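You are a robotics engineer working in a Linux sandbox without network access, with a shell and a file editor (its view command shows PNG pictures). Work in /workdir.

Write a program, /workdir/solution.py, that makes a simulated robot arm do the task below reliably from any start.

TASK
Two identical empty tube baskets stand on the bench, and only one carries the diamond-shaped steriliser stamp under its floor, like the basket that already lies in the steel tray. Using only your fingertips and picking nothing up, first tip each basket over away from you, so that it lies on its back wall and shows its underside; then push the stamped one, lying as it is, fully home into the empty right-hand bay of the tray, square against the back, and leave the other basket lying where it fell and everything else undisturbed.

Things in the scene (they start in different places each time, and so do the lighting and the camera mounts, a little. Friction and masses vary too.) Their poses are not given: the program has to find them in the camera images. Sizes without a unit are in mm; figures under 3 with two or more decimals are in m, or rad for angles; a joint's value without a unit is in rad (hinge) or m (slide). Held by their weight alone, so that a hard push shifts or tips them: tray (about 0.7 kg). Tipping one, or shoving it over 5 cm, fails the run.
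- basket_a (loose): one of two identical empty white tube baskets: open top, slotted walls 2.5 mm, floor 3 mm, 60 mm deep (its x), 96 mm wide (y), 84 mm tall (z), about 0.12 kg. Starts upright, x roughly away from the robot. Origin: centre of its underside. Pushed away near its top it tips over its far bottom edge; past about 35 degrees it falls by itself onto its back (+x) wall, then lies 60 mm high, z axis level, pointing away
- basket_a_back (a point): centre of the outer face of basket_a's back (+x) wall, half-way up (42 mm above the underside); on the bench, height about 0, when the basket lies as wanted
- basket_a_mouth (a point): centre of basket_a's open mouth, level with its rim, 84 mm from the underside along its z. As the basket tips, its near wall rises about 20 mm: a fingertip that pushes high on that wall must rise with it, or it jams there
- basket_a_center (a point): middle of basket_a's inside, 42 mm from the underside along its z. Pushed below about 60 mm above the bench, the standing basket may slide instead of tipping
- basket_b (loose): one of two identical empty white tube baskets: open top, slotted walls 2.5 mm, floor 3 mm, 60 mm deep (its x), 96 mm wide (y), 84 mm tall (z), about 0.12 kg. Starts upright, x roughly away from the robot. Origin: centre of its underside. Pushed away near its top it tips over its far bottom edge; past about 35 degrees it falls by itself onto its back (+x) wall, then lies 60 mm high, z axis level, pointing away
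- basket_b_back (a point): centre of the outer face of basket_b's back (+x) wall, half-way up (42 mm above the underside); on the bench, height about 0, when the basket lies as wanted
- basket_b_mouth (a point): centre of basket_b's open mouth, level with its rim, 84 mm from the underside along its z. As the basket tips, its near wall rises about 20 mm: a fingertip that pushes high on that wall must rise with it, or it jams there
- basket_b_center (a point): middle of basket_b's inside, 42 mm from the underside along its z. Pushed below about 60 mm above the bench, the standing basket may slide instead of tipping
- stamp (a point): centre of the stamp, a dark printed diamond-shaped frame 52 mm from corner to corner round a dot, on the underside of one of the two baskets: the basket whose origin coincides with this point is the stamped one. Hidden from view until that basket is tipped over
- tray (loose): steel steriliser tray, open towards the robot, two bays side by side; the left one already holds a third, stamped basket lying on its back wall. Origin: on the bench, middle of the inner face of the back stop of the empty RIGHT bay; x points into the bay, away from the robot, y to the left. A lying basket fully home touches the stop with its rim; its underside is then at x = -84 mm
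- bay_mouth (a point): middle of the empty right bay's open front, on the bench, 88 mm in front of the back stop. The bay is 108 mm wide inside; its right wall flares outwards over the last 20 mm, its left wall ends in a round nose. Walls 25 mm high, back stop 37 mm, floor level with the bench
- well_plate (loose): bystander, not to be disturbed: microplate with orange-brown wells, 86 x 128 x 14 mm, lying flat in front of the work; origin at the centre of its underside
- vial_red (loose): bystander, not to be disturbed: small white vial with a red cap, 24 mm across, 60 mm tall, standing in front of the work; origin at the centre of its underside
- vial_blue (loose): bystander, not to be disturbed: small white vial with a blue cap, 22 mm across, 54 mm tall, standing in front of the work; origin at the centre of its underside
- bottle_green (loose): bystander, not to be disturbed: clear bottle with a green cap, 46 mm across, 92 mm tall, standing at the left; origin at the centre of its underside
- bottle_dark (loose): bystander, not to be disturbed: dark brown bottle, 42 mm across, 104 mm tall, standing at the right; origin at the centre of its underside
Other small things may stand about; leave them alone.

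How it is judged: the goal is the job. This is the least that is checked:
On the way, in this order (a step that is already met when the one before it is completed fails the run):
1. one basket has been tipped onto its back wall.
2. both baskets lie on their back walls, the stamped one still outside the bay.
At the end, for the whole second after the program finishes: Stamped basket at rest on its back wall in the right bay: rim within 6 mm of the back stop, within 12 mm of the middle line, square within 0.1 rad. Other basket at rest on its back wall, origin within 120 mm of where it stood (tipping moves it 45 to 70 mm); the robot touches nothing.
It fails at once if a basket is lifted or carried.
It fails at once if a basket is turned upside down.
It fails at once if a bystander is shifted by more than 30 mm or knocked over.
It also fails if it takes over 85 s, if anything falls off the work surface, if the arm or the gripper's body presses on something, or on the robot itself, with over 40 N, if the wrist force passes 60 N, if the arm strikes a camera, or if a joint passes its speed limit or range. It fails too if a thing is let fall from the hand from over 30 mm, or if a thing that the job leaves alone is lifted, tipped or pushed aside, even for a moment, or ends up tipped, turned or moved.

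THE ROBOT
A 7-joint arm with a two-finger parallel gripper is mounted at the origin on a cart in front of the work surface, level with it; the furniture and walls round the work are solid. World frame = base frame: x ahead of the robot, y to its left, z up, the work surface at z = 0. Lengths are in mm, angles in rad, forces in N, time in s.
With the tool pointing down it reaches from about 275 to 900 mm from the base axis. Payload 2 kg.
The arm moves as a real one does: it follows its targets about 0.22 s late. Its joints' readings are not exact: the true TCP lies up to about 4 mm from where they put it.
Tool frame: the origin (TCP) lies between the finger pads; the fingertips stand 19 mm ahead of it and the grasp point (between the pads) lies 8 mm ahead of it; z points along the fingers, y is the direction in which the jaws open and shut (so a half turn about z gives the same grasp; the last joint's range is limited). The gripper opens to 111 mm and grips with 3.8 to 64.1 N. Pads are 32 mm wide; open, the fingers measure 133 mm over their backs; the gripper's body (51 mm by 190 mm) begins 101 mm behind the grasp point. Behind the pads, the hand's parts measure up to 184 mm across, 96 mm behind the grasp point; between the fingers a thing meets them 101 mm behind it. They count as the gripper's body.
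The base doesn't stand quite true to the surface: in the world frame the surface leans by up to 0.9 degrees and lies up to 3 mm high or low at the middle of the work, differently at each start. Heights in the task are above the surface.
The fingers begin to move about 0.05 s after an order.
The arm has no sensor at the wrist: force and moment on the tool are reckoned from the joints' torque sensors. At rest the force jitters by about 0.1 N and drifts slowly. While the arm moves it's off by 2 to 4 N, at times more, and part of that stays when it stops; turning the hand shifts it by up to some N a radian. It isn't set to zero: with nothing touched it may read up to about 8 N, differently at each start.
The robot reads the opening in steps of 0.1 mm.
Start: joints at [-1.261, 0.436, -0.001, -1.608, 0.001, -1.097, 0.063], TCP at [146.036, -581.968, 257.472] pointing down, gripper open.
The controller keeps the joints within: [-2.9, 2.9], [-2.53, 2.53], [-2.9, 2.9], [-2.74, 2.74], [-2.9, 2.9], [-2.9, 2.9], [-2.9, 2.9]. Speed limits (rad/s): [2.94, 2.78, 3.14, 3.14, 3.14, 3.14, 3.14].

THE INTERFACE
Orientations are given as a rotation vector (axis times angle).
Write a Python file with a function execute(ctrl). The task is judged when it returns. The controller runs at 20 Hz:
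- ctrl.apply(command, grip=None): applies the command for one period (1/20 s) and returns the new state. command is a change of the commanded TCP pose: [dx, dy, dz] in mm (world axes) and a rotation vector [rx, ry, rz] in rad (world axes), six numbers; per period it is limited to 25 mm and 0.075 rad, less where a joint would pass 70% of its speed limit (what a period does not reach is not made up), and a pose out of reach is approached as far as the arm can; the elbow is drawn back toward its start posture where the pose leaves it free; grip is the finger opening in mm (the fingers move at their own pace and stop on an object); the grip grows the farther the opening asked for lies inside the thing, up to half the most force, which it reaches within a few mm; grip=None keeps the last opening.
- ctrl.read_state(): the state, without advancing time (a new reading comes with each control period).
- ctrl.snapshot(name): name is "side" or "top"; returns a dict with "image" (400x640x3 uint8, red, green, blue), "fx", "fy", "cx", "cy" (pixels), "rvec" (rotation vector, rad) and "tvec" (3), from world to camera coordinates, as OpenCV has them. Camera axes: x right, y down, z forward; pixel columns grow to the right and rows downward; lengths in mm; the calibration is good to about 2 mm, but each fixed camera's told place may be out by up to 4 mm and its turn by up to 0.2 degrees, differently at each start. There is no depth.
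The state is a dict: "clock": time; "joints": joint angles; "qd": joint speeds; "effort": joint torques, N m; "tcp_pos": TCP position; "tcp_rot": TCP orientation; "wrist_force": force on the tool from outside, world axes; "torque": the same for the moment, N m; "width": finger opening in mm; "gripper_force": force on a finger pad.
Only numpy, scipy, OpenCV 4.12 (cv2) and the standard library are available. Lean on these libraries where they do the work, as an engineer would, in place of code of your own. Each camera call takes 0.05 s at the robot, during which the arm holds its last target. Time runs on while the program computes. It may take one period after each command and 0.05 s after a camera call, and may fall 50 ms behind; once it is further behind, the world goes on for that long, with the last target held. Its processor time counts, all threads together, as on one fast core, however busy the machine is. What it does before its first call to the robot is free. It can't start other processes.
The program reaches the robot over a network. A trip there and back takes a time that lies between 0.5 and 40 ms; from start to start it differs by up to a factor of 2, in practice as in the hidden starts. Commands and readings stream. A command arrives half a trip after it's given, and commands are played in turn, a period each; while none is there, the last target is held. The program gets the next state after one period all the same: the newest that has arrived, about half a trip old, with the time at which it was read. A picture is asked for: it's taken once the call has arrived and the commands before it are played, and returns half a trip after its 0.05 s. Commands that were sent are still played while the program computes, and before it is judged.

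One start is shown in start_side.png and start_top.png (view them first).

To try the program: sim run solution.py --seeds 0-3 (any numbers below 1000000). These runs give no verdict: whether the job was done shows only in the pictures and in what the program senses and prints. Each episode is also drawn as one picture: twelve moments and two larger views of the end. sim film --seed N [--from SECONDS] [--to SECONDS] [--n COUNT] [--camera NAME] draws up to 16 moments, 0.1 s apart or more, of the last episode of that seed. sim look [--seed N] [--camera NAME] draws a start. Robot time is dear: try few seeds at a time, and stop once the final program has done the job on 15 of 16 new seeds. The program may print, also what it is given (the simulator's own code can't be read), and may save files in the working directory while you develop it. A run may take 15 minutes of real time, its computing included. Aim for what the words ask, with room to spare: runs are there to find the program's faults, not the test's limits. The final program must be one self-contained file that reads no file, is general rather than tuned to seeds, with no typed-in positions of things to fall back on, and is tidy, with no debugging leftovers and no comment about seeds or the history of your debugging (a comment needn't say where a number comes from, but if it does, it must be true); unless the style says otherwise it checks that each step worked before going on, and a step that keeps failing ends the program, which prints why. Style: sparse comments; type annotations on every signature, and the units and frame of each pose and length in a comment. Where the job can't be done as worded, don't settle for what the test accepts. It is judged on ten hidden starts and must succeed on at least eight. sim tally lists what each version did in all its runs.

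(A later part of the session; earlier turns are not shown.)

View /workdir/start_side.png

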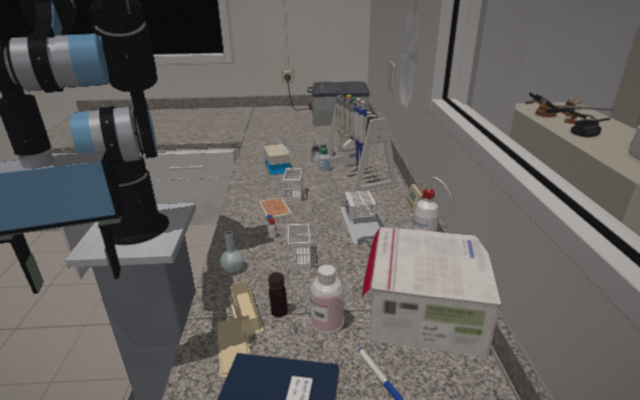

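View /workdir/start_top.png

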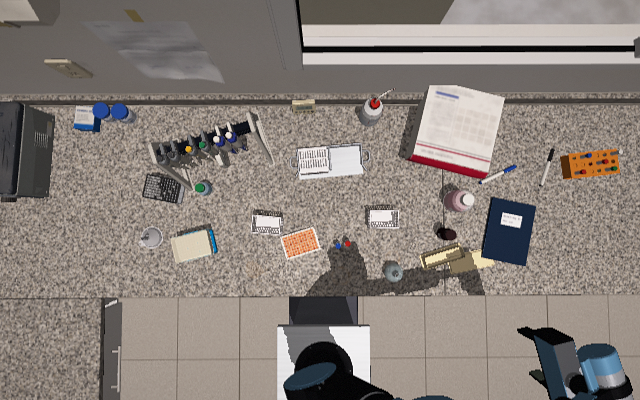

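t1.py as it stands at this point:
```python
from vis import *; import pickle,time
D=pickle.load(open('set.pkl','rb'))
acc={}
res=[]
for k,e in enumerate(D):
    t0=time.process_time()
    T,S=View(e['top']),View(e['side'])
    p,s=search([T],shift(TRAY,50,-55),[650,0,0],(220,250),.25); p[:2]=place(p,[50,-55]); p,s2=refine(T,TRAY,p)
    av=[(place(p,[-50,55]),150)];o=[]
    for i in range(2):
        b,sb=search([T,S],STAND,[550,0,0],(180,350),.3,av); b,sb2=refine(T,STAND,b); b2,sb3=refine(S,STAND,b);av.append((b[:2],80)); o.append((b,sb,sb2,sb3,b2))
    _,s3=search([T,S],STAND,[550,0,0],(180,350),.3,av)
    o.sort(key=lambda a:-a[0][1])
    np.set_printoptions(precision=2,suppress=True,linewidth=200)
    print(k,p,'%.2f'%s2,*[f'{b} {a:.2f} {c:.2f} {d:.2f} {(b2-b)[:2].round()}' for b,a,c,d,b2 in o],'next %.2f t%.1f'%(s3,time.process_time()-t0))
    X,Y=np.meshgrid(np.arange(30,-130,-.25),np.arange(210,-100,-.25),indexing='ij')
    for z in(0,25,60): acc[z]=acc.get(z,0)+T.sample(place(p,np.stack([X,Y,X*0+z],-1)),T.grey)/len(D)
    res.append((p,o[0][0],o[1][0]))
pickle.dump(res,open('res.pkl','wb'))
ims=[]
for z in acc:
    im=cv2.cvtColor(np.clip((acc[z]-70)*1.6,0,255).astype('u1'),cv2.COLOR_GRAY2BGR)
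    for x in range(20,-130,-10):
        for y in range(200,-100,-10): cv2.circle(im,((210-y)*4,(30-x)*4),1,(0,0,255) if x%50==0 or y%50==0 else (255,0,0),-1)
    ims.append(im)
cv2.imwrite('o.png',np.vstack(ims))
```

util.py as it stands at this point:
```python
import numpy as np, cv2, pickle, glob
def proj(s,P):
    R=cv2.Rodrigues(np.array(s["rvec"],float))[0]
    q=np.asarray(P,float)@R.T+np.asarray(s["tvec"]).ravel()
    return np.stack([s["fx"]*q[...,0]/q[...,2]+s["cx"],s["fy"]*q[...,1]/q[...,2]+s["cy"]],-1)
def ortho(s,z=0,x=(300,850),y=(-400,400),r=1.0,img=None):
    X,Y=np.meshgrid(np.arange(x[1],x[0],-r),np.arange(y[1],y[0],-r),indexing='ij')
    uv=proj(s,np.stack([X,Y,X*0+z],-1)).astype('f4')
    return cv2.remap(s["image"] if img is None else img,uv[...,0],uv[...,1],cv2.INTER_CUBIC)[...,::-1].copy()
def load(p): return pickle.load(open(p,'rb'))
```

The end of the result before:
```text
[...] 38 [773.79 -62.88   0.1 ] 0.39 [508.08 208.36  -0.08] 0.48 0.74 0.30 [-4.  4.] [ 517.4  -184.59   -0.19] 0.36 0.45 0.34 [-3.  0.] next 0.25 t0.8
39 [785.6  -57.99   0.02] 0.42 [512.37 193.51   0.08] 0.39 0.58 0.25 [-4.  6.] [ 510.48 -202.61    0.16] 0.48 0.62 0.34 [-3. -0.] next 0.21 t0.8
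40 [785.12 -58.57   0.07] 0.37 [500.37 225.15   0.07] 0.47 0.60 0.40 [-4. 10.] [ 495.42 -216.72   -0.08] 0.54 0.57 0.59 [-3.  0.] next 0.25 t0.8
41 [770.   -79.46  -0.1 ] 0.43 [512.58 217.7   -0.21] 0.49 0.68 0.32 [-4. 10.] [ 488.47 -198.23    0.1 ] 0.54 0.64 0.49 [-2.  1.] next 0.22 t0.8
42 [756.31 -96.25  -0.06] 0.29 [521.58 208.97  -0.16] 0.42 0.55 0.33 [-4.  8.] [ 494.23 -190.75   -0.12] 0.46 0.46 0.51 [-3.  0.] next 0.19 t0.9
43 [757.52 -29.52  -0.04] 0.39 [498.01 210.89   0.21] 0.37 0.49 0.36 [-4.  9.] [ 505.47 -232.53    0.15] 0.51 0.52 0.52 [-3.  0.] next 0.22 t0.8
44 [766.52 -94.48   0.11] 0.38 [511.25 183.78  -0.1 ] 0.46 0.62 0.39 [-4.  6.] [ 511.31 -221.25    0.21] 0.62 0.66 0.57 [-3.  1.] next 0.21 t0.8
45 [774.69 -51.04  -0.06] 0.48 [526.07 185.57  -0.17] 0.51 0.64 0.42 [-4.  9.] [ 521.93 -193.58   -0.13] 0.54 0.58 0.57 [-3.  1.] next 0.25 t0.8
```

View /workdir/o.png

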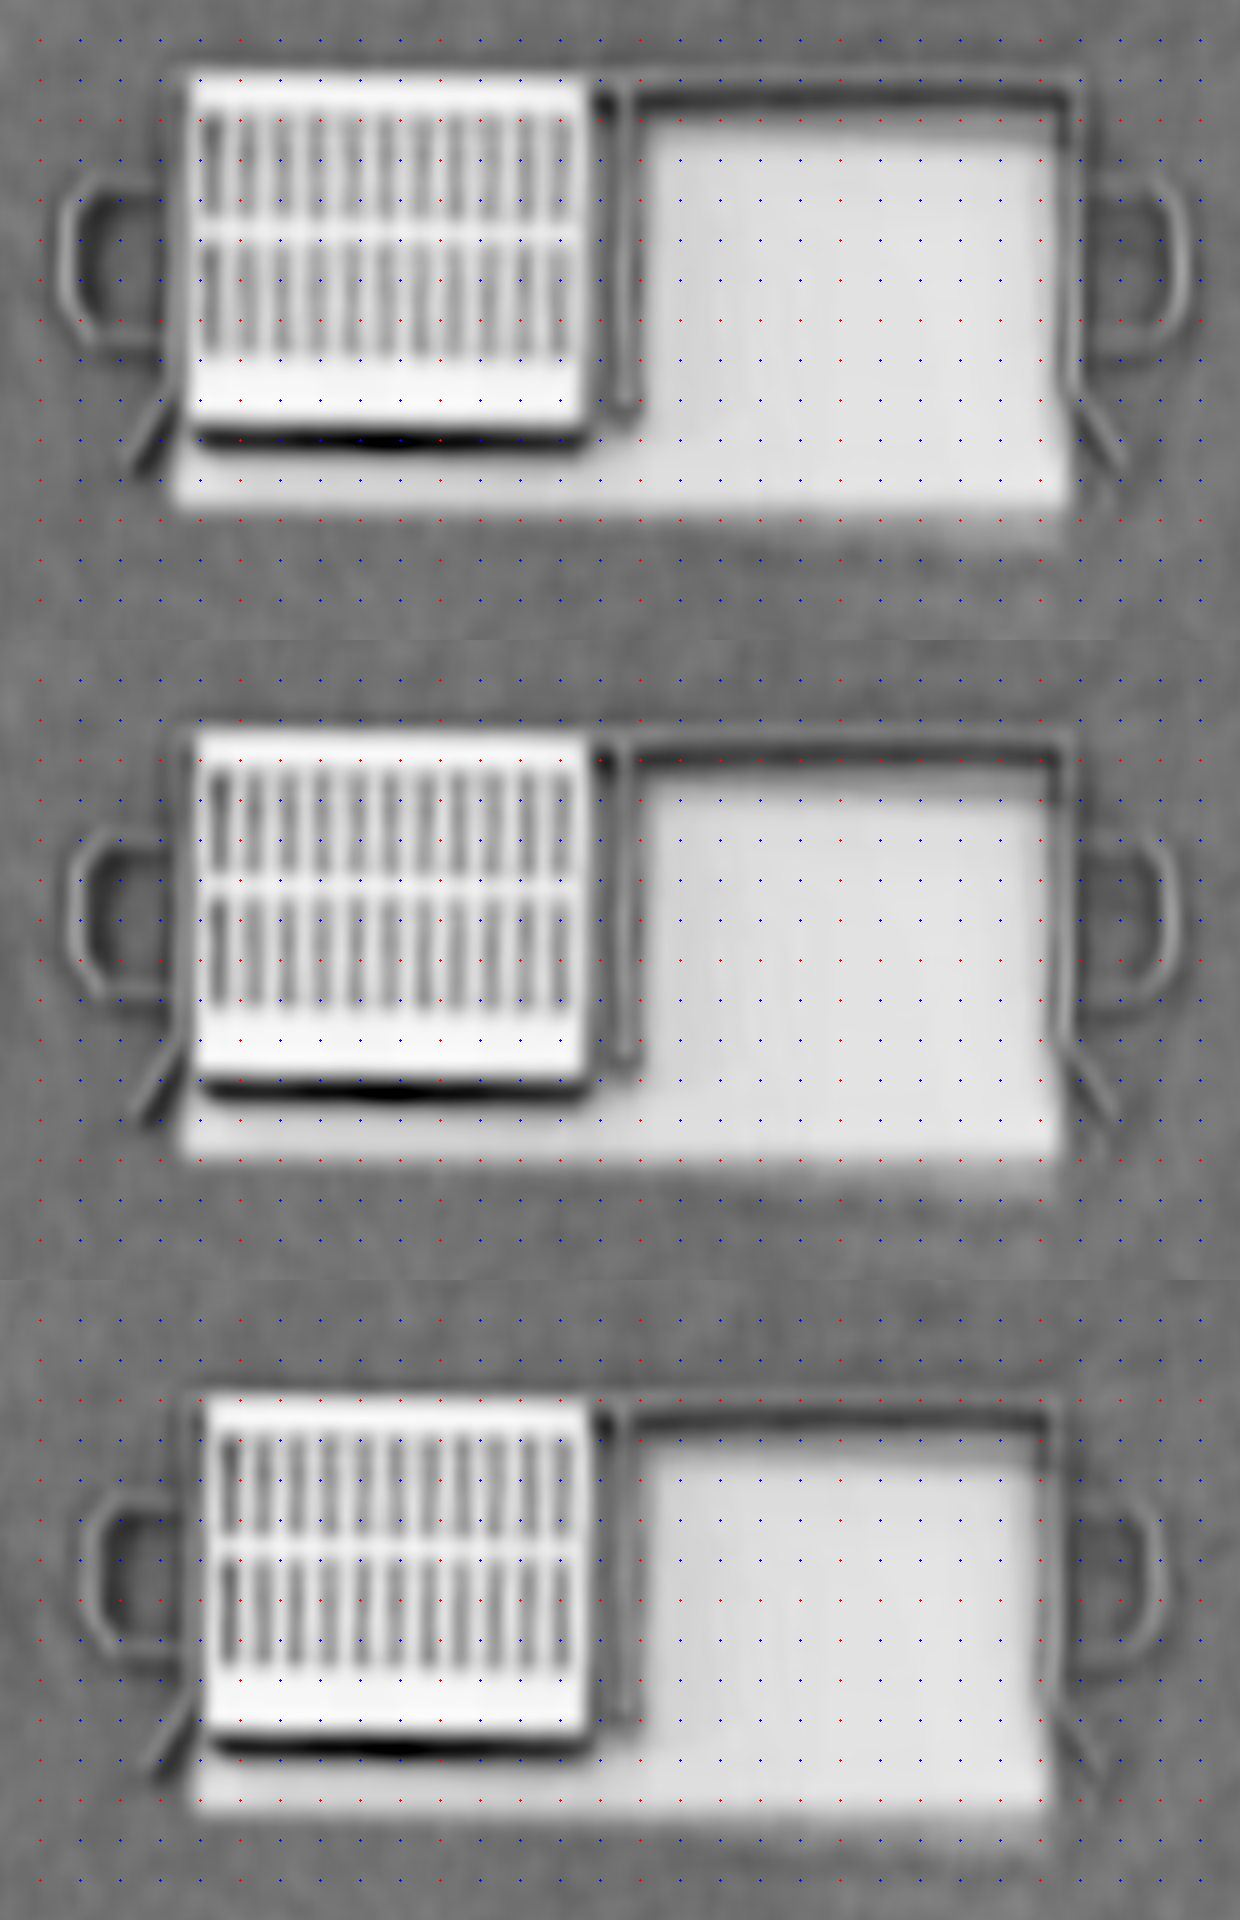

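```bash
cd /workdir; python3 - <<'E'
s=open('vis.py').read()
s=s[:s.index('LYING=')]+'''
def ridge(x0,y0,x1,y1,z,w=1.):
    e=edge(x0,y0,x1,y1,z,w); o=np.c_[e[:,3:5]*GAP,np.zeros((len(e),4))]
    return np.vstack([e-o,(e+o)*[1,1,1,1,1,-1]])
LYING=np.vstack([box(0,84,-48,48,60),box(17,48,-44,44,60,-.5),box(53,76,-44,44,60,-.5)])
TRAY=np.vstack([shift(LYING,-85,111),edge(-98,167,-98,-56,0),edge(-98,-56,-78,-56,0),edge(-78,167,-98,167,0),
  ridge(-68,-55.5,0,-55.5,25,.5),ridge(-76,55.5,-10,55.5,25,.5),ridge(-52,-81.5,-22,-81.5,25),ridge(-52,192.5,-22,192.5,25)])
'''
open('vis.py','w').write(s)
E
cat >> t1.py <<'E'
xs=np.arange(30,-130,-.25);ys=np.arange(210,-100,-.25)
from scipy.signal import find_peaks
def pk(c,p,name):
    g=np.gradient(cv2.GaussianBlur(p[None],(0,0),2)[0]);print(name,'edges',[(c[i],round(g[i],1)) for i in find_peaks(abs(g),height=.8)[0]]);print('   ridges',[c[i] for i in find_peaks(p,prominence=8)[0]])
m=lambda c,a,b:(c>a)&(c<b)
pk(xs,acc[0][:,m(ys,-30,30)].mean(1),'floor x')
pk(xs,acc[60][:,m(ys,80,140)].mean(1),'basket x')
pk(ys,acc[60][m(xs,-82,-72)].mean(0),'basket y')
pk(ys,acc[60][m(xs,-60,-42)].mean(0),'basket slots y')
pk(ys,acc[25][m(xs,-50,-25)].mean(0),'walls y')
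pk(ys,acc[0][m(xs,-96,-91)].mean(0),'floor y')
E
OMP_NUM_THREADS=1 python3 t1.py | sed 's/np.float64//g' | cut -c1-700 | awk 'NR<=46{print $1,$2,$3,$4,$5,$6} NR>46'
```

View /workdir/o.png

```text
0 [766.38 -23.83 0.11] 0.56 [496.73
1 [770.94 -32.15 -0.04] 0.60 [510.9
2 [755.37 -81.18 0.02] 0.47 [487.29
3 [764.84 -72.16 -0.09] 0.55 [512.08
4 [775.66 -38.91 -0.06] 0.42 [486.8
5 [777.46 -57.05 -0.11] 0.41 [506.81
6 [780.92 -52.33 -0.11] 0.49 [527.84
7 [784.26 -63.03 -0.04] 0.63 [525.93
8 [761.82 -53.63 -0.05] 0.53 [516.06
9 [765.44 -79.47 0.08] 0.53 [523.17
10 [781.65 -45.94 -0.09] 0.46 [503.85
11 [775.71 -25.77 -0. ] 0.52
12 [784.83 -91.88 -0.01] 0.55 [526.57
13 [786.48 -64.29 -0.1 ] 0.55
14 [784.02 -28.49 -0.1 ] 0.62
15 [772.39 -35.36 -0.04] 0.52 [511.98
16 [783.61 -58.25 -0. ] 0.57
17 [760.9 -83.27 0.04] 0.46 [518.55
18 [758.93 -39.38 0.09] 0.55 [503.27
19 [758.54 -84.13 0.03] 0.56 [506.54
20 [778.34 -85.22 0.04] 0.51 [513.78
21 [777.61 -52.74 0.07] 0.46 [488.01
22 [761.13 -34.01 0.1 ] 0.44
23 [782.43 -84.05 -0.04] 0.57 [508.94
24 [784.55 -28.41 -0.07] 0.59 [509.61
25 [785.18 -43.41 -0.09] 0.56 [518.87
26 [782.11 -91.16 0.04] 0.56 [511.42
27 [774.28 -74.38 0.01] 0.61 [512.12
28 [780.8 -82.52 -0.07] 0.59 [521.06
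29 [776.41 -90.39 -0.08] 0.61 [495.57
30 [779.47 -39.04 0.06] 0.50 [515.36
31 [778.15 -76.33 0.07] 0.58 [500.86
32 [756.64 -29.09 0.11] 0.59 [493.32
33 [777.37 -62.4 -0.01] 0.52 [523.41
34 [776.22 -62.51 -0.02] 0.47 [491.
35 [767.96 -78.84 0.08] 0.54 [520.
36 [768.87 -89.29 -0.02] 0.64 [518.43
37 [775.6 -51.95 -0.09] 0.50 [491.59
38 [768.72 -66.54 0.05] 0.54 [508.08
39 [785.46 -58.97 0.01] 0.53 [512.37
40 [785.27 -59.77 0.06] 0.45 [500.37
41 [770.7 -79.69 -0.1 ] 0.53
42 [760.67 -90.14 -0.03] 0.40 [521.58
43 [756.87 -30.98 -0.05] 0.55 [498.01
44 [768.1 -94.56 0.11] 0.52 [511.25
45 [768.57 -53.68 -0.11] 0.56 [526.07
floor x edges [((12.75), np.float32(2.1)), ((7.25), np.float32(-3.9)), ((1.75), np.float32(5.1)), ((-98.0), np.float32(-2.9))]
   ridges [(10.75), (-92.5)]
basket x edges [((5.25), np.float32(-0.9)), ((0.75), np.float32(4.8)), ((-8.25), np.float32(-2.2)), ((-34.75), np.float32(2.1)), ((-40.25), np.float32(-1.6)), ((-67.25), np.float32(2.0)), ((-84.75), np.float32(-7.1)), ((-90.0), np.float32(6.3)), ((-104.25), np.float32(-2.4))]
   ridges [(-5.25), (-37.5), (-79.0), (-99.0)]
basket y edges [((167.0), np.float32(0.9)), ((163.25), np.float32(-1.3)), ((159.25), np.float32(6.5)), ((64.0), np.float32(-5.4)), ((55.75), np.float32(1.5)), ((49.5), np.float32(2.7)), ((-49.0), np.float32(-2.9)), ((-57.5), np.float32(-1.7))]
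   ridges [(165.0), (138.0), (-26.25)]
basket slots y edges [((190.5), np.float32(2.2)), ((185.75), np.float32(-3.4)), ((179.0), np.float32(1.3)), ((168.5), np.float32(-1.3)), ((164.75), np.float32(2.9)), ((159.25), np.float32(4.4)), ((155.5), np.float32(-5.3)), ((151.5), np.float32(5.5)), ((147.25), np.float32(-3.5)), ((142.75), np.float32(3.7)), ((138.75), np.float32(-3.9)), ((134.75), np.float32(4.0)), ((130.75), np.float32(-3.0)), ((126.25), np.float32(3.1)), ((122.0), np.float32(-3.7)), ((118.0), np.float32(3.8)), ((114.25), np.float32(-3.3)), ((109.75), np.float32(3.3)), ((105.5), np.float32(-3.8)), ((101.5), np.float32(3.8)), ((97.5), np.float32(-3.5)), ((93.25), np.float32(3.2)), ((89.0), np.float32(-3.5)), ((84.75), np.f
   ridges [(200.25), (188.0), (173.75), (157.5), (149.25), (140.75), (132.75), (124.0), (116.25), (107.75), (99.75), (91.0), (83.0), (74.5), (66.25), (-23.0), (-52.75), (-64.75), (-78.0)]
walls y edges [((197.5), np.float32(-1.1)), ((193.75), np.float32(3.5)), ((189.75), np.float32(-4.5)), ((182.25), np.float32(1.2)), ((171.0), np.float32(-1.3)), ((167.25), np.float32(3.5)), ((161.75), np.float32(3.6)), ((158.0), np.float32(-3.4)), ((154.0), np.float32(3.6)), ((150.0), np.float32(-2.5)), ((145.25), np.float32(2.4)), ((141.0), np.float32(-2.5)), ((137.0), np.float32(2.5)), ((132.75), np.float32(-2.1)), ((128.0), np.float32(2.2)), ((123.75), np.float32(-2.4)), ((119.75), np.float32(2.4)), ((115.75), np.float32(-2.2)), ((111.0), np.float32(2.3)), ((107.0), np.float32(-2.3)), ((103.0), np.float32(2.2)), ((98.75), np.float32(-2.2)), ((94.25), np.float32(2.3)), ((90.0), np.float32(
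   ridges [(192.0), (175.75), (160.0), (151.75), (143.25), (134.75), (126.0), (117.5), (109.25), (100.5), (92.25), (83.5), (75.25), (66.5), (54.75), (-26.5), (-55.5), (-69.0), (-81.75)]
floor y edges [((167.0), np.float32(3.8)), ((-56.75), np.float32(-3.4)), ((-68.0), np.float32(-0.9))]
   ridges [(162.25), (-52.25)]
```

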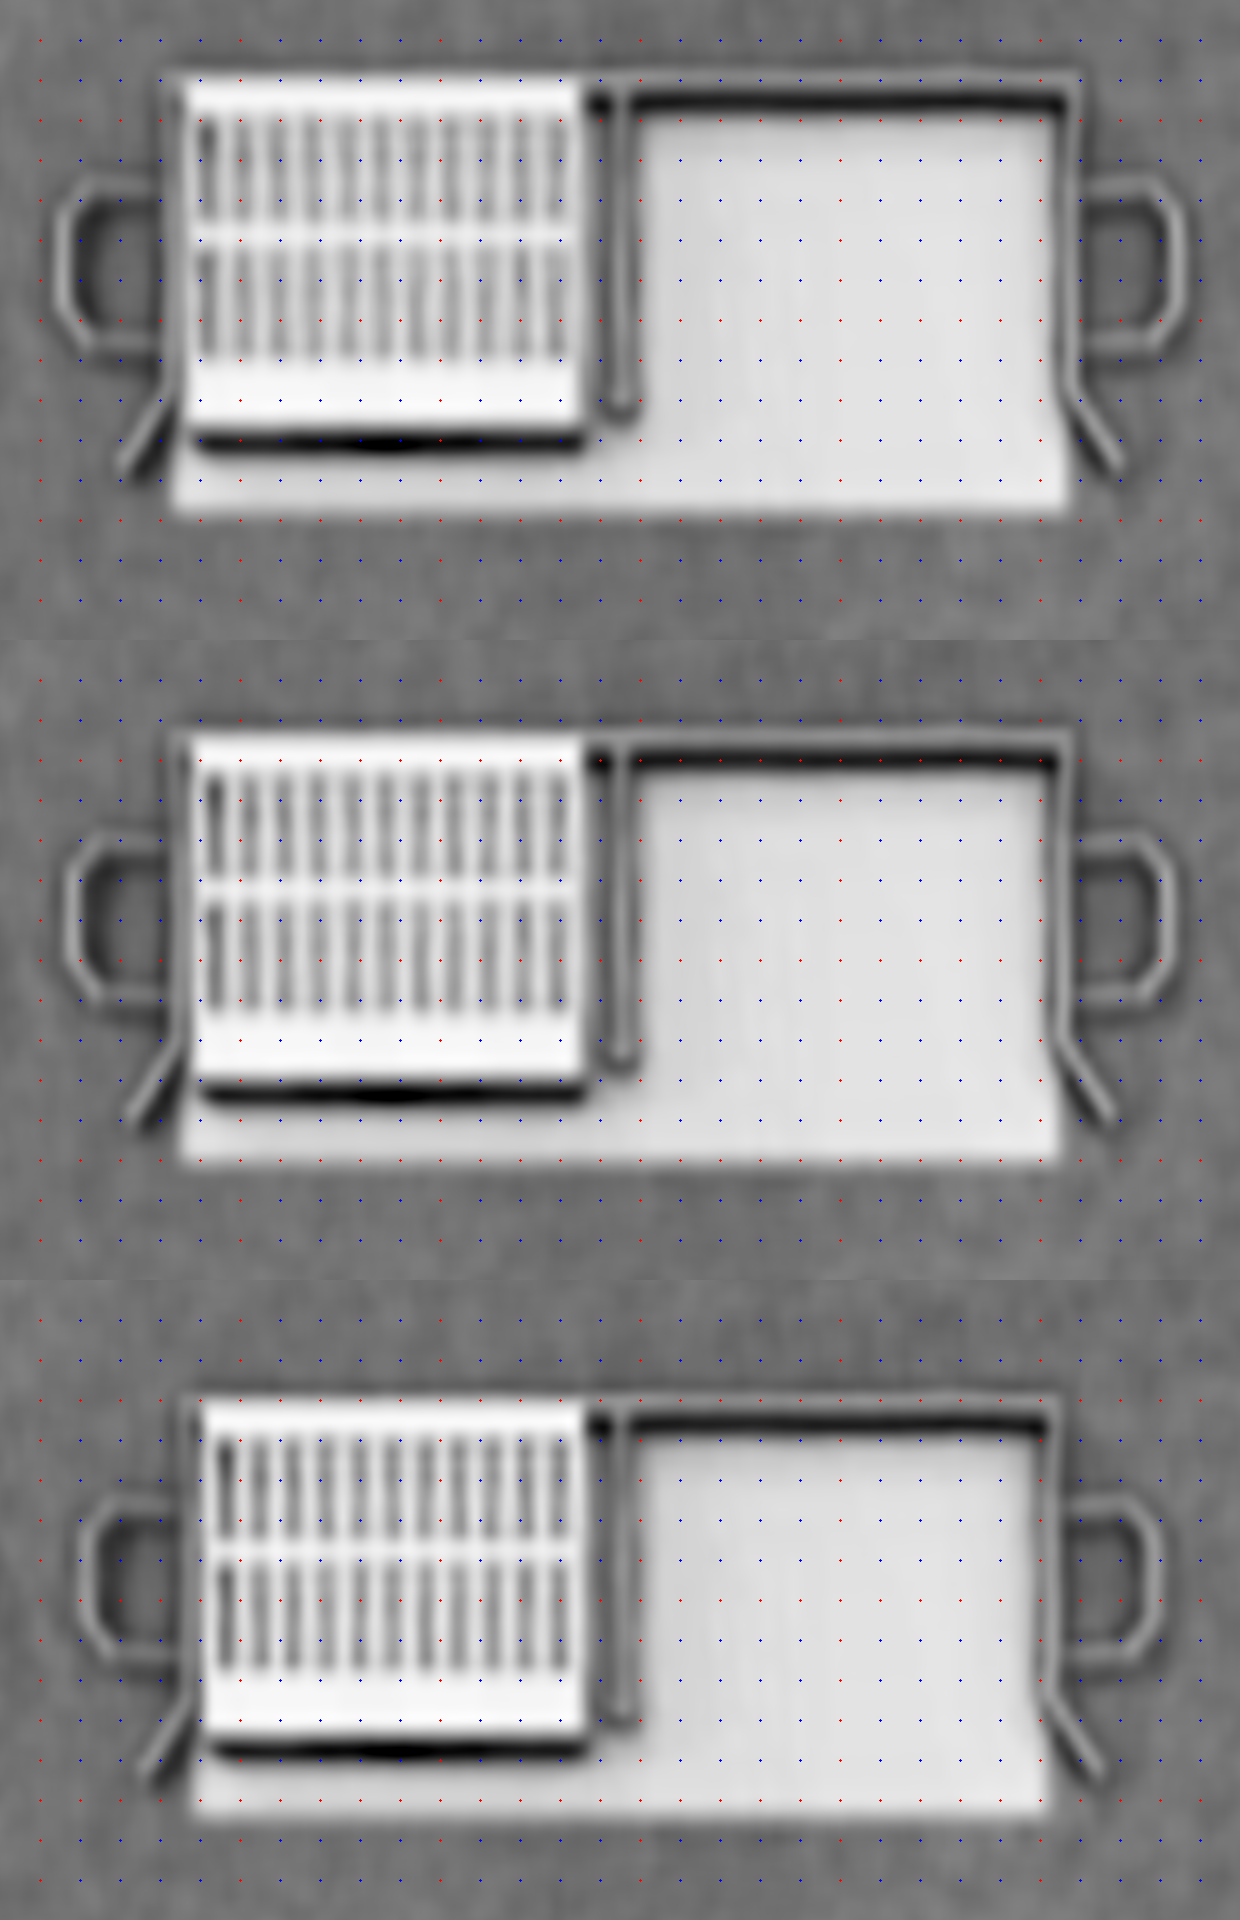

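```bash
cd /workdir; cat > e1_tail.py <<'E'
from scipy.spatial.transform import Rotation as Rot
import pickle
LOG=[];SH={}
class Arm:
    def __init__(s,c):
        s.c=c; s.st=c.read_state(); s.sync()
    def sync(s):
        s.p=np.array(s.st['tcp_pos']); s.R=Rot.from_rotvec(s.st['tcp_rot'])
    def step(s,p,R,g=None):
        s.st=s.c.apply(np.r_[p-s.p,(R*s.R.inv()).as_rotvec()],g); s.p,s.R=np.array(p),R
        LOG.append((s.st,s.p))
    def wait(s,t,g=None):
        for _ in range(int(t*20)): s.step(s.p,s.R,g)
    def go(s,p,yaw,v=300,g=None):
        R=Rot.from_euler('xz',[np.pi,yaw]);p=np.array(p,float);p0,R0=s.p,s.R
        d=(R*R0.inv()).as_rotvec()
        n=int(max(np.linalg.norm(p-p0)/v,np.linalg.norm(d)/.9,.3)*20)+1
        for i in range(1,n+1):
            t=(1-np.cos(np.pi*i/n))/2
            s.step(p0+t*(p-p0),Rot.from_rotvec(d*t)*R0,g)
def shot(c,n):
    SH[n]={k:c.snapshot(k) for k in('top','side')}; SH[n]['st']=c.read_state()
    return View(SH[n]['top']),View(SH[n]['side'])
def execute(c):
    T,S=shot(c,'start')
    b,_=search([T,S],STAND,[520,210,0],(60,60),.3);b,_=refine(T,STAND,b);print(b)
    a=Arm(c)
    a.go([480,-600,330],-np.pi/2,g=50);a.wait(.6);print(a.p,a.st['tcp_pos'],a.st['joints']);shot(c,'g1')
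    a.go([480,-600,330],0);a.wait(.6);shot(c,'g2')
    a.go([400,0,200],0);a.wait(.6);shot(c,'look');print(a.p,a.st['tcp_pos'],a.st['joints'])
    psi=.25; f=np.array([b[0],b[1],psi]); dp=abs(psi-b[2])
    s0=-30-16-10-dp*36
    a.go(place(f,[s0,0,140]),psi,g=60);a.wait(.5);print(a.p,a.st['tcp_pos']);a.sync()
    a.go(place(f,[s0,0,45]),psi,150)
    s1=-46+6+dp*70
    a.go(place(f,[s1,0,45]),psi,35);a.wait(.4);shot(c,'sq');print('adv',s1+46,a.st['clock'])
    a.go(place(f,[s1-3,0,45]),psi);a.go(place(f,[s1-3,0,64+19]),psi,80)
    for t in np.linspace(0,1,36):
        th=t*.8;h=64+8*t
        a.step(place(f,[s1+60-60*np.cos(th)+h*np.sin(th),0,19+60*np.sin(th)+h*np.cos(th)]),a.R)
    a.wait(.4)
    a.go(a.p+[0,0,70],psi);a.wait(.3);shot(c,'tipped');print(a.st['clock'])
    a.go([400,0,200],0);a.wait(.5);T,S=shot(c,'end')
    g=np.r_[place(f,[s1+46+30,0]),psi]
    l,sc=search([T],LYING,g,(40,40),.3);l,sc=refine(T,LYING,l);print(g,l,sc,rot(-psi)@(l-g)[:2])
    pickle.dump((LOG,SH),open('/workdir/d/e1.pkl','wb'))
E
cat vis.py e1_tail.py > e1.py; sim run e1.py --seeds 3; python3 -c "
from util import *
L,S=load('d/e1.pkl')
r=[]
for n in('g1','g2'):
    s=S[n]['side'];u,v=proj(s,S[n]['st']['tcp_pos']+[0,0,40]).astype(int)
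    r.append(cv2.resize(np.clip(s['image'][v-70:v+70,u-80:u+80,::-1]*1.5,0,255).astype('u1'),None,fx=4,fy=4,interpolation=cv2.INTER_CUBIC))
r2=[]
for n in('sq','tipped'):
    s=S[n]['side'];u,v=proj(s,[520,220,70]).astype(int)
    r2.append(cv2.resize(np.clip(s['image'][v-35:v+35,u-40:u+40,::-1]*1.3,0,255).astype('u1'),None,fx=8,fy=8,interpolation=cv2.INTER_CUBIC))
cv2.imwrite('o.png',np.vstack([np.hstack(r),np.hstack(r2),np.hstack([S['end'][k]['image'][...,::-1] for k in('top','side')])]))
np.set_printoptions(precision=1,suppress=True)
for st,p in L[::4]: print('%.2f'%st['clock'],p,st['tcp_pos']-p,st['wrist_force'],st['width'])
"
```

View /workdir/o.png

```text
seed 3: ran (17.5 s, 0.05 s of it while the program computed)
  peaks (forces smoothed over 0.04 s; joint_speed as a share of its limit): {'wrist_N': 1.67, 'joint_speed': 0.41}
  printed:
    [4.87289957e+02 1.99951659e+02 2.36462488e-02]
    [ 480. -600.  330.] [ 479.55144234 -600.26043399  331.24871719] [-0.9028075   0.69277907  0.1207339  -0.97808636 -0.07824678 -1.47306045
      0.76854261]
    [400.   0. 200.] [399.82984414  -1.23875306 200.21870032] [-0.0413305   0.14913058  0.15088909 -2.18632386 -0.0312884  -0.80763766
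      0.13135786]
    [425.1354504  184.08100816 140.        ] [425.8134542  181.64784653 141.53551993]
    adv 21.844762585945574 10.7083
    14.5333
    [5.37522991e+02 2.12778259e+02 2.50000000e-01] [5.15070365e+02 1.95283040e+02 2.82056968e-01] 0.15401541041721592 [-26.0830148  -11.39646586]
seed 3 drawn, picture: /workdir/pics/film_7_3.png
1 run
0.17 [ 147.5 -581.6  257.5] [-1.6  0.1 -0.3] [2.  0.6 1.3] 111.13199999999999
0.37 [ 183.4 -583.6  265.3] [-34.9   1.8  -6.8] [0.5 0.8 0.5] 70.30799999999999
0.57 [ 257.1 -587.7  281.4] [-76.9   2.9 -14.2] [-0.  -0.5  0.9] 50.274
0.77 [ 347.  -592.6  301. ] [-99.4   3.  -18.8] [ 0.2 -0.  -1.1] 50.022
0.97 [ 427.  -597.1  318.4] [-92.8   2.3 -17.5] [ 1.4 -0.1 -0.5] 50.022
1.17 [ 473.8 -599.7  328.6] [-59.2   1.5 -11.4] [ 2.3  0.3 -0.6] 50.022
1.37 [ 480. -600.  330.] [-14.6   0.9  -4.2] [ 2.  -0.2  0.6] 50.022
1.57 [ 480. -600.  330.] [-2.2  0.4 -0.9] [ 1.4 -0.3 -0.2] 50.022
1.77 [ 480. -600.  330.] [-0.8 -0.2  1.6] [ 1.  -0.3 -0.3] 50.022
2.10 [ 480. -600.  330.] [-0.2 -0.4  0.4] [ 1.  -0.5 -0.1] 50.022
2.30 [ 480. -600.  330.] [ 0.2 -0.7  0.3] [ 0.8 -0.2 -0. ] 50.022
2.50 [ 480. -600.  330.] [ 0.4 -0.7 -1. ] [ 1.4 -0.6 -0.3] 50.022
2.70 [ 480. -600.  330.] [ 0.2 -0.6 -0.9] [ 0.4 -0.2 -0.6] 50.022
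2.90 [ 480. -600.  330.] [ 0.1 -0.6 -0.8] [ 1.8 -0.7  0.9] 50.022
3.10 [ 480. -600.  330.] [ 0.1 -0.7 -0.8] [ 1.6 -0.3  0.3] 50.022
3.30 [ 480. -600.  330.] [ 0.2 -0.9 -0.8] [ 1.  -0.4  0.2] 50.022
3.50 [ 480. -600.  330.] [ 0.2 -1.  -0.7] [ 0.7 -0.4  0.1] 50.022
3.70 [ 480. -600.  330.] [ 0.2 -1.1 -0.6] [-0.6 -0.2 -0.4] 50.022
3.90 [ 480. -600.  330.] [-0.  -1.2 -0.6] [-0.2  0.5  0.1] 50.022
4.10 [ 480. -600.  330.] [-0.8 -0.8 -0.2] [-0.3  0.7 -0. ] 50.022
4.30 [ 480. -600.  330.] [-0.1 -0.2  1.2] [-0.2  0.6 -0.1] 50.022
4.62 [ 479.  -592.5  328.4] [ 1.1 -7.7  1.9] [-0.6  0.5  0.1] 50.022
4.83 [ 474.6 -559.8  321.3] [  4.3 -32.9   4.4] [-0.5 -0.5  1.2] 50.022
5.03 [ 467.2 -504.1  309.2] [  8.  -59.   10.9] [ 0.5 -1.6 -0. ] 50.022
5.22 [ 457.4 -430.2  293.2] [ 11.7 -80.9  16.6] [ 1.  -0.8 -0.6] 50.022
5.42 [ 446.  -344.7  274.7] [ 14.4 -95.5  20.7] [ 0.9 -1.5  0.4] 50.022
5.62 [ 434.  -255.3  255.3] [  16.  -101.4   22.7] [ 1.6 -1.4 -0.1] 50.022
5.83 [ 422.6 -169.8  236.8] [ 16.2 -98.2  22.4] [ 2.  -0.7  0.4] 50.022
6.03 [412.8 -95.9 220.8] [ 14.  -87.4  20.1] [0.4 0.4 0.2] 50.022
6.22 [405.4 -40.2 208.7] [ 11.1 -68.1  15.8] [ 0.4 -0.6  0.7] 50.022
6.42 [401.   -7.5 201.6] [  6.9 -43.1  10.2] [ 0.8 -0.6  0.9] 50.022
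6.62 [400.   0. 200.] [  2.2 -14.6   3.9] [0.8 1.  1.4] 50.022
6.83 [400.   0. 200.] [ 0.7 -3.   1.8] [ 0.5 -0.3  1.5] 50.022
7.03 [400.   0. 200.] [-0.6 -1.9  0.2] [ 0.2 -0.1  1.6] 50.022
7.36 [400.3   2.3 199.2] [-0.3 -3.   1. ] [ 0.2 -0.4  1.2] 50.022
7.56 [407.1  52.1 183. ] [ -5.9 -47.4  15.8] [ 0.1 -2.   1.6] 59.724
7.76 [418. 132. 157.] [ -8.9 -85.4  28.5] [ 0.1 -1.6  0.9] 59.976
7.96 [424.8 181.8 140.8] [ -6.2 -63.5  21.1] [ 0.9 -0.4  0.4] 59.976
8.16 [425.1 184.1 140. ] [ -2.4 -13.9   3.8] [ 0.4 -0.4 -0.9] 59.976
8.36 [425.1 184.1 140. ] [-0.5 -3.1  1. ] [-0.  -1.4 -0.3] 59.976
8.56 [425.8 181.7 140.1] [-0.   0.3  1.2] [-0.1 -1.3 -0.9] 59.976
8.76 [425.6 182.4 110.4] [ 0.8  1.1 27.4] [-0.1 -0.3  1.1] 59.976
8.96 [425.3 183.6  65.8] [ 1.4  1.8 46.2] [0.5 0.3 1.4] 59.976
9.16 [425.1 184.1  45. ] [ 0.   1.8 26.2] [ 0.  -0.1  0.5] 59.976
9.36 [428.  184.8  45. ] [-4.2  0.8  2.5] [-0.6  0.1  0.5] 59.976
9.56 [435.6 186.8  45. ] [-8.2 -0.   0.6] [-1.1 -0.6  0.8] 59.976
9.76 [445.8 189.4  45. ] [-10.9  -0.6  -0.1] [-1.5 -0.5  1. ] 59.976
9.96 [455.7 191.9  45. ] [-11.5  -0.8  -1.1] [-1.5 -0.3  1. ] 59.976
10.16 [462.3 193.6  45. ] [-8.6 -0.  -1.3] [-0.8 -0.1  1. ] 59.976
10.36 [463.9 194.   45. ] [-3.6  1.1 -1.3] [-1.3 -0.9  0.7] 59.976
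10.56 [463.9 194.   45. ] [-1.3  1.8 -1.3] [-1.7 -0.2  0.1] 59.976
10.88 [463.7 193.9  45. ] [-0.6  2.1 -1.2] [-1.6 -0.5  0. ] 59.976
11.08 [461.5 193.4  45. ] [ 1.4  2.5 -1.2] [-0.9 -0.1 -0.1] 59.976
11.28 [461.  193.2  48.6] [ 0.8  2.4 -4.8] [-0.4 -0.1 -0.3] 59.976
11.48 [461.  193.2  69.9] [ -1.9   1.4 -23. ] [-0.6  0.2 -2.1] 59.976
11.68 [461.  193.2  83. ] [ -0.6   1.9 -17. ] [-0.5  0.1 -1.7] 59.976
11.88 [468.3 195.1  87.6] [-5.8  0.9 -7.3] [-0.6 -0.1 -1.2] 59.976
12.08 [474.8 196.8  93.3] [-8.   0.3 -8.3] [-1.  -0.2 -1.6] 59.976
12.28 [481.7 198.5  98.4] [-8.8  0.4 -7.7] [-0.5 -0.4 -1.5] 59.976
12.48 [489.2 200.4 102.7] [-9.   0.2 -6.3] [-1.1 -0.2 -1.4] 59.976
12.68 [497.1 202.5 106.2] [-9.1 -0.  -4.5] [-1.  -0.4 -1.4] 59.976
12.88 [505.4 204.6 109. ] [-9.8 -0.3 -4.3] [-1.7  0.3 -1. ] 59.976
13.08 [514.  206.8 110.9] [-10.2  -0.5  -3.7] [-1.5  0.2 -1.3] 59.976
13.28 [522.7 209.  112. ] [-10.4  -0.7  -2.7] [-1.3 -0.4 -0.7] 59.976
13.48 [531.6 211.3 112.2] [-10.5  -1.1  -1.6] [-0.9 -0.  -0.5] 59.976
13.68 [531.6 211.3 112.2] [-2.9  1.2 -1.5] [-0.1  0.4 -0.4] 59.976
13.88 [531.6 211.3 112.2] [-1.2  1.8 -1.4] [-0.6  0.5 -0.6] 59.976
14.08 [531.6 211.3 155. ] [ -1.5   1.5 -42.3] [-0.1  1.1 -2.4] 59.976
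14.28 [531.6 211.3 182.2] [ -1.2   1.5 -35.8] [ 0.4 -0.2 -1.7] 59.976
14.48 [531.6 211.3 182.2] [ 0.8  2.5 -5.5] [ 0.5 -0.2 -0.6] 59.976
14.82 [521.7 195.4 183.5] [ 8.8 17.4 -4.3] [ 0.3  0.4 -1.6] 59.976
15.02 [483.8 134.5 188.7] [35.7 62.6 -8.1] [ 0.4  1.9 -0.9] 59.976
15.22 [436.5  58.5 195.1] [50.7 83.7 -8.6] [1.7 1.1 0.8] 59.976
15.42 [404.4   7.1 199.4] [39.9 63.5 -5.2] [ 1.3 -0.4 -0.2] 59.976
15.62 [400.   0. 200.] [11.6 18.9 -1.1] [0.5 0.2 1.1] 59.976
15.82 [400.   0. 200.] [ 2.3  5.6 -1.3] [2.9 0.8 1. ] 59.976
16.02 [400.   0. 200.] [-0.   3.6 -1.9] [2.7 0.6 1. ] 59.976
```

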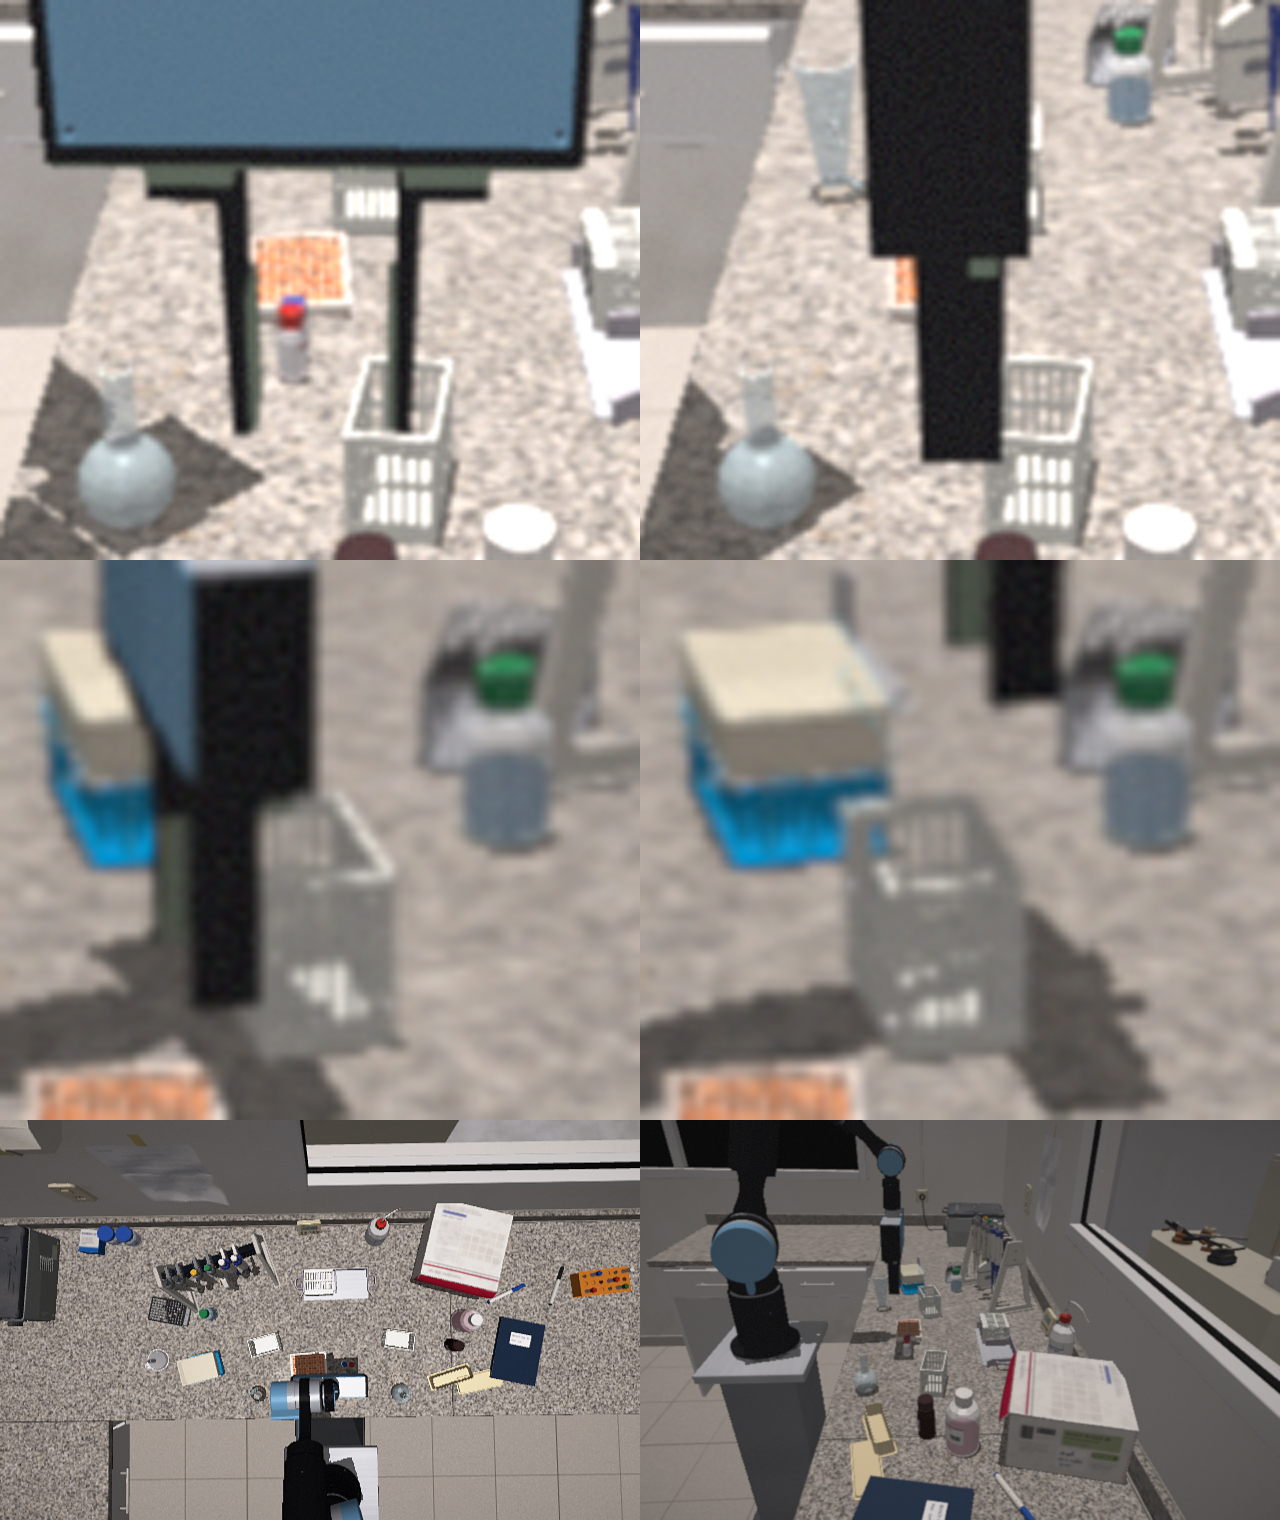

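```bash
cd /workdir; sim film --seed 3 --from 11.4 --to 14.4 --n 16 --camera side; sim film --seed 3 --camera x
```

View /workdir/pics/film_7_3.png

```text
picture: /workdir/pics/part_0_3.png
refused: cameras: side, top
```

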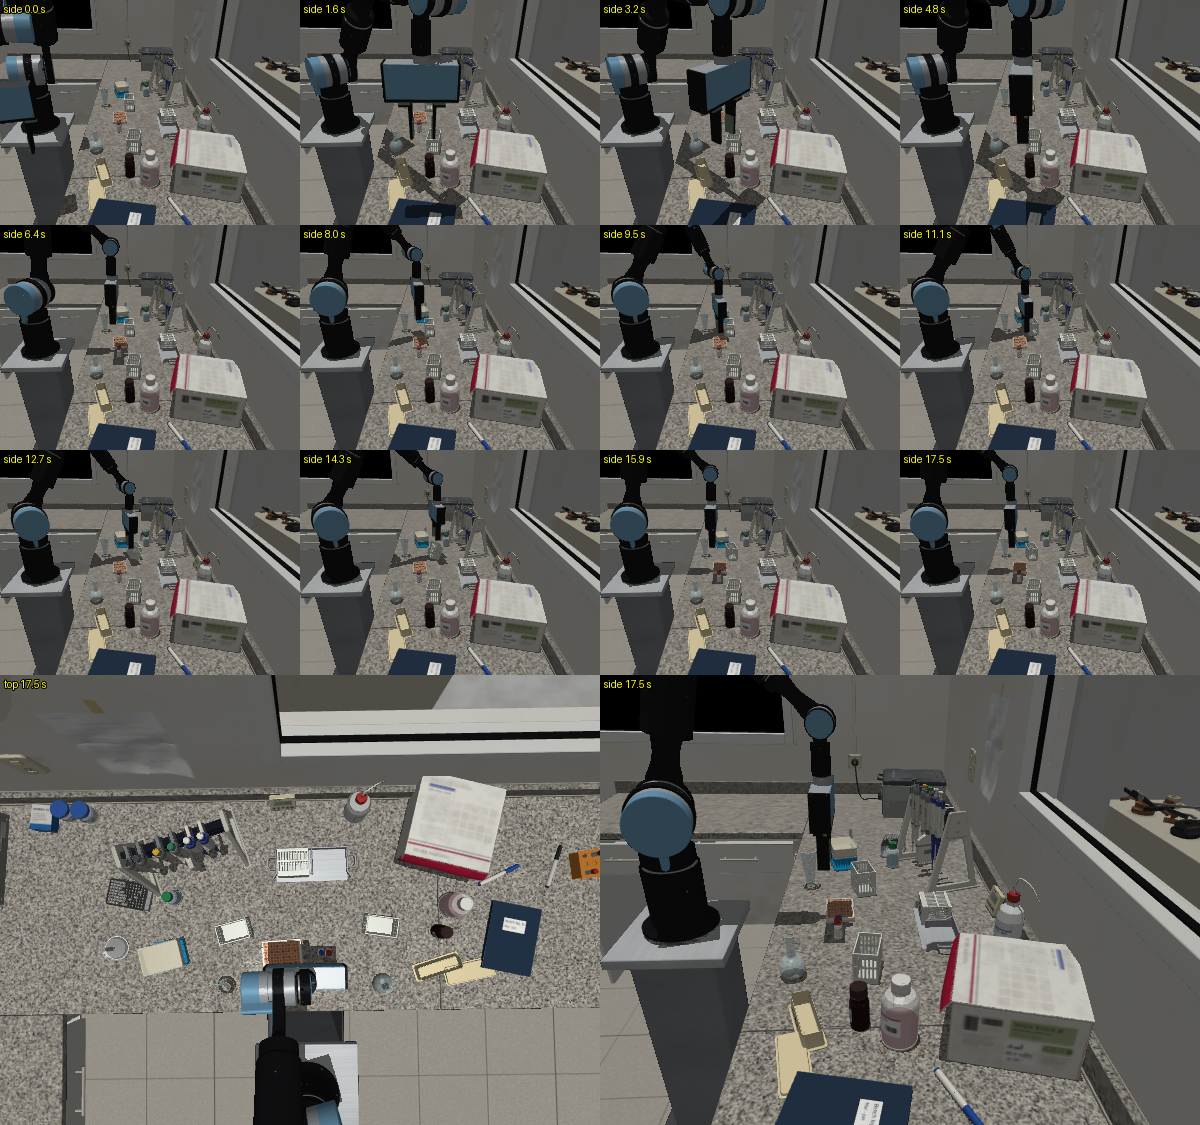

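```bash
cd /workdir; python3 -c "
import cv2,numpy as np
im=cv2.imread('pics/part_0_3.png');print(im.shape)
h,w=im.shape[0]//4,im.shape[1]//4
t=[cv2.resize(im[i*h:(i+1)*h,j*w:(j+1)*w][int(h*.33):int(h*.53),int(w*.37):int(w*.52)],(360,360),interpolation=cv2.INTER_CUBIC) for i in range(4) for j in range(4)]
cv2.imwrite('o.png',np.clip(np.vstack([np.hstack(t[i:i+4]) for i in range(0,16,4)])*1.5,0,255))"
```

View /workdir/o.png

```text
(900, 1200, 3)
[ WARN:0@0.196] global loadsave.cpp:1063 imwrite_ Unsupported depth image for selected encoder is fallbacked to CV_8U.
```

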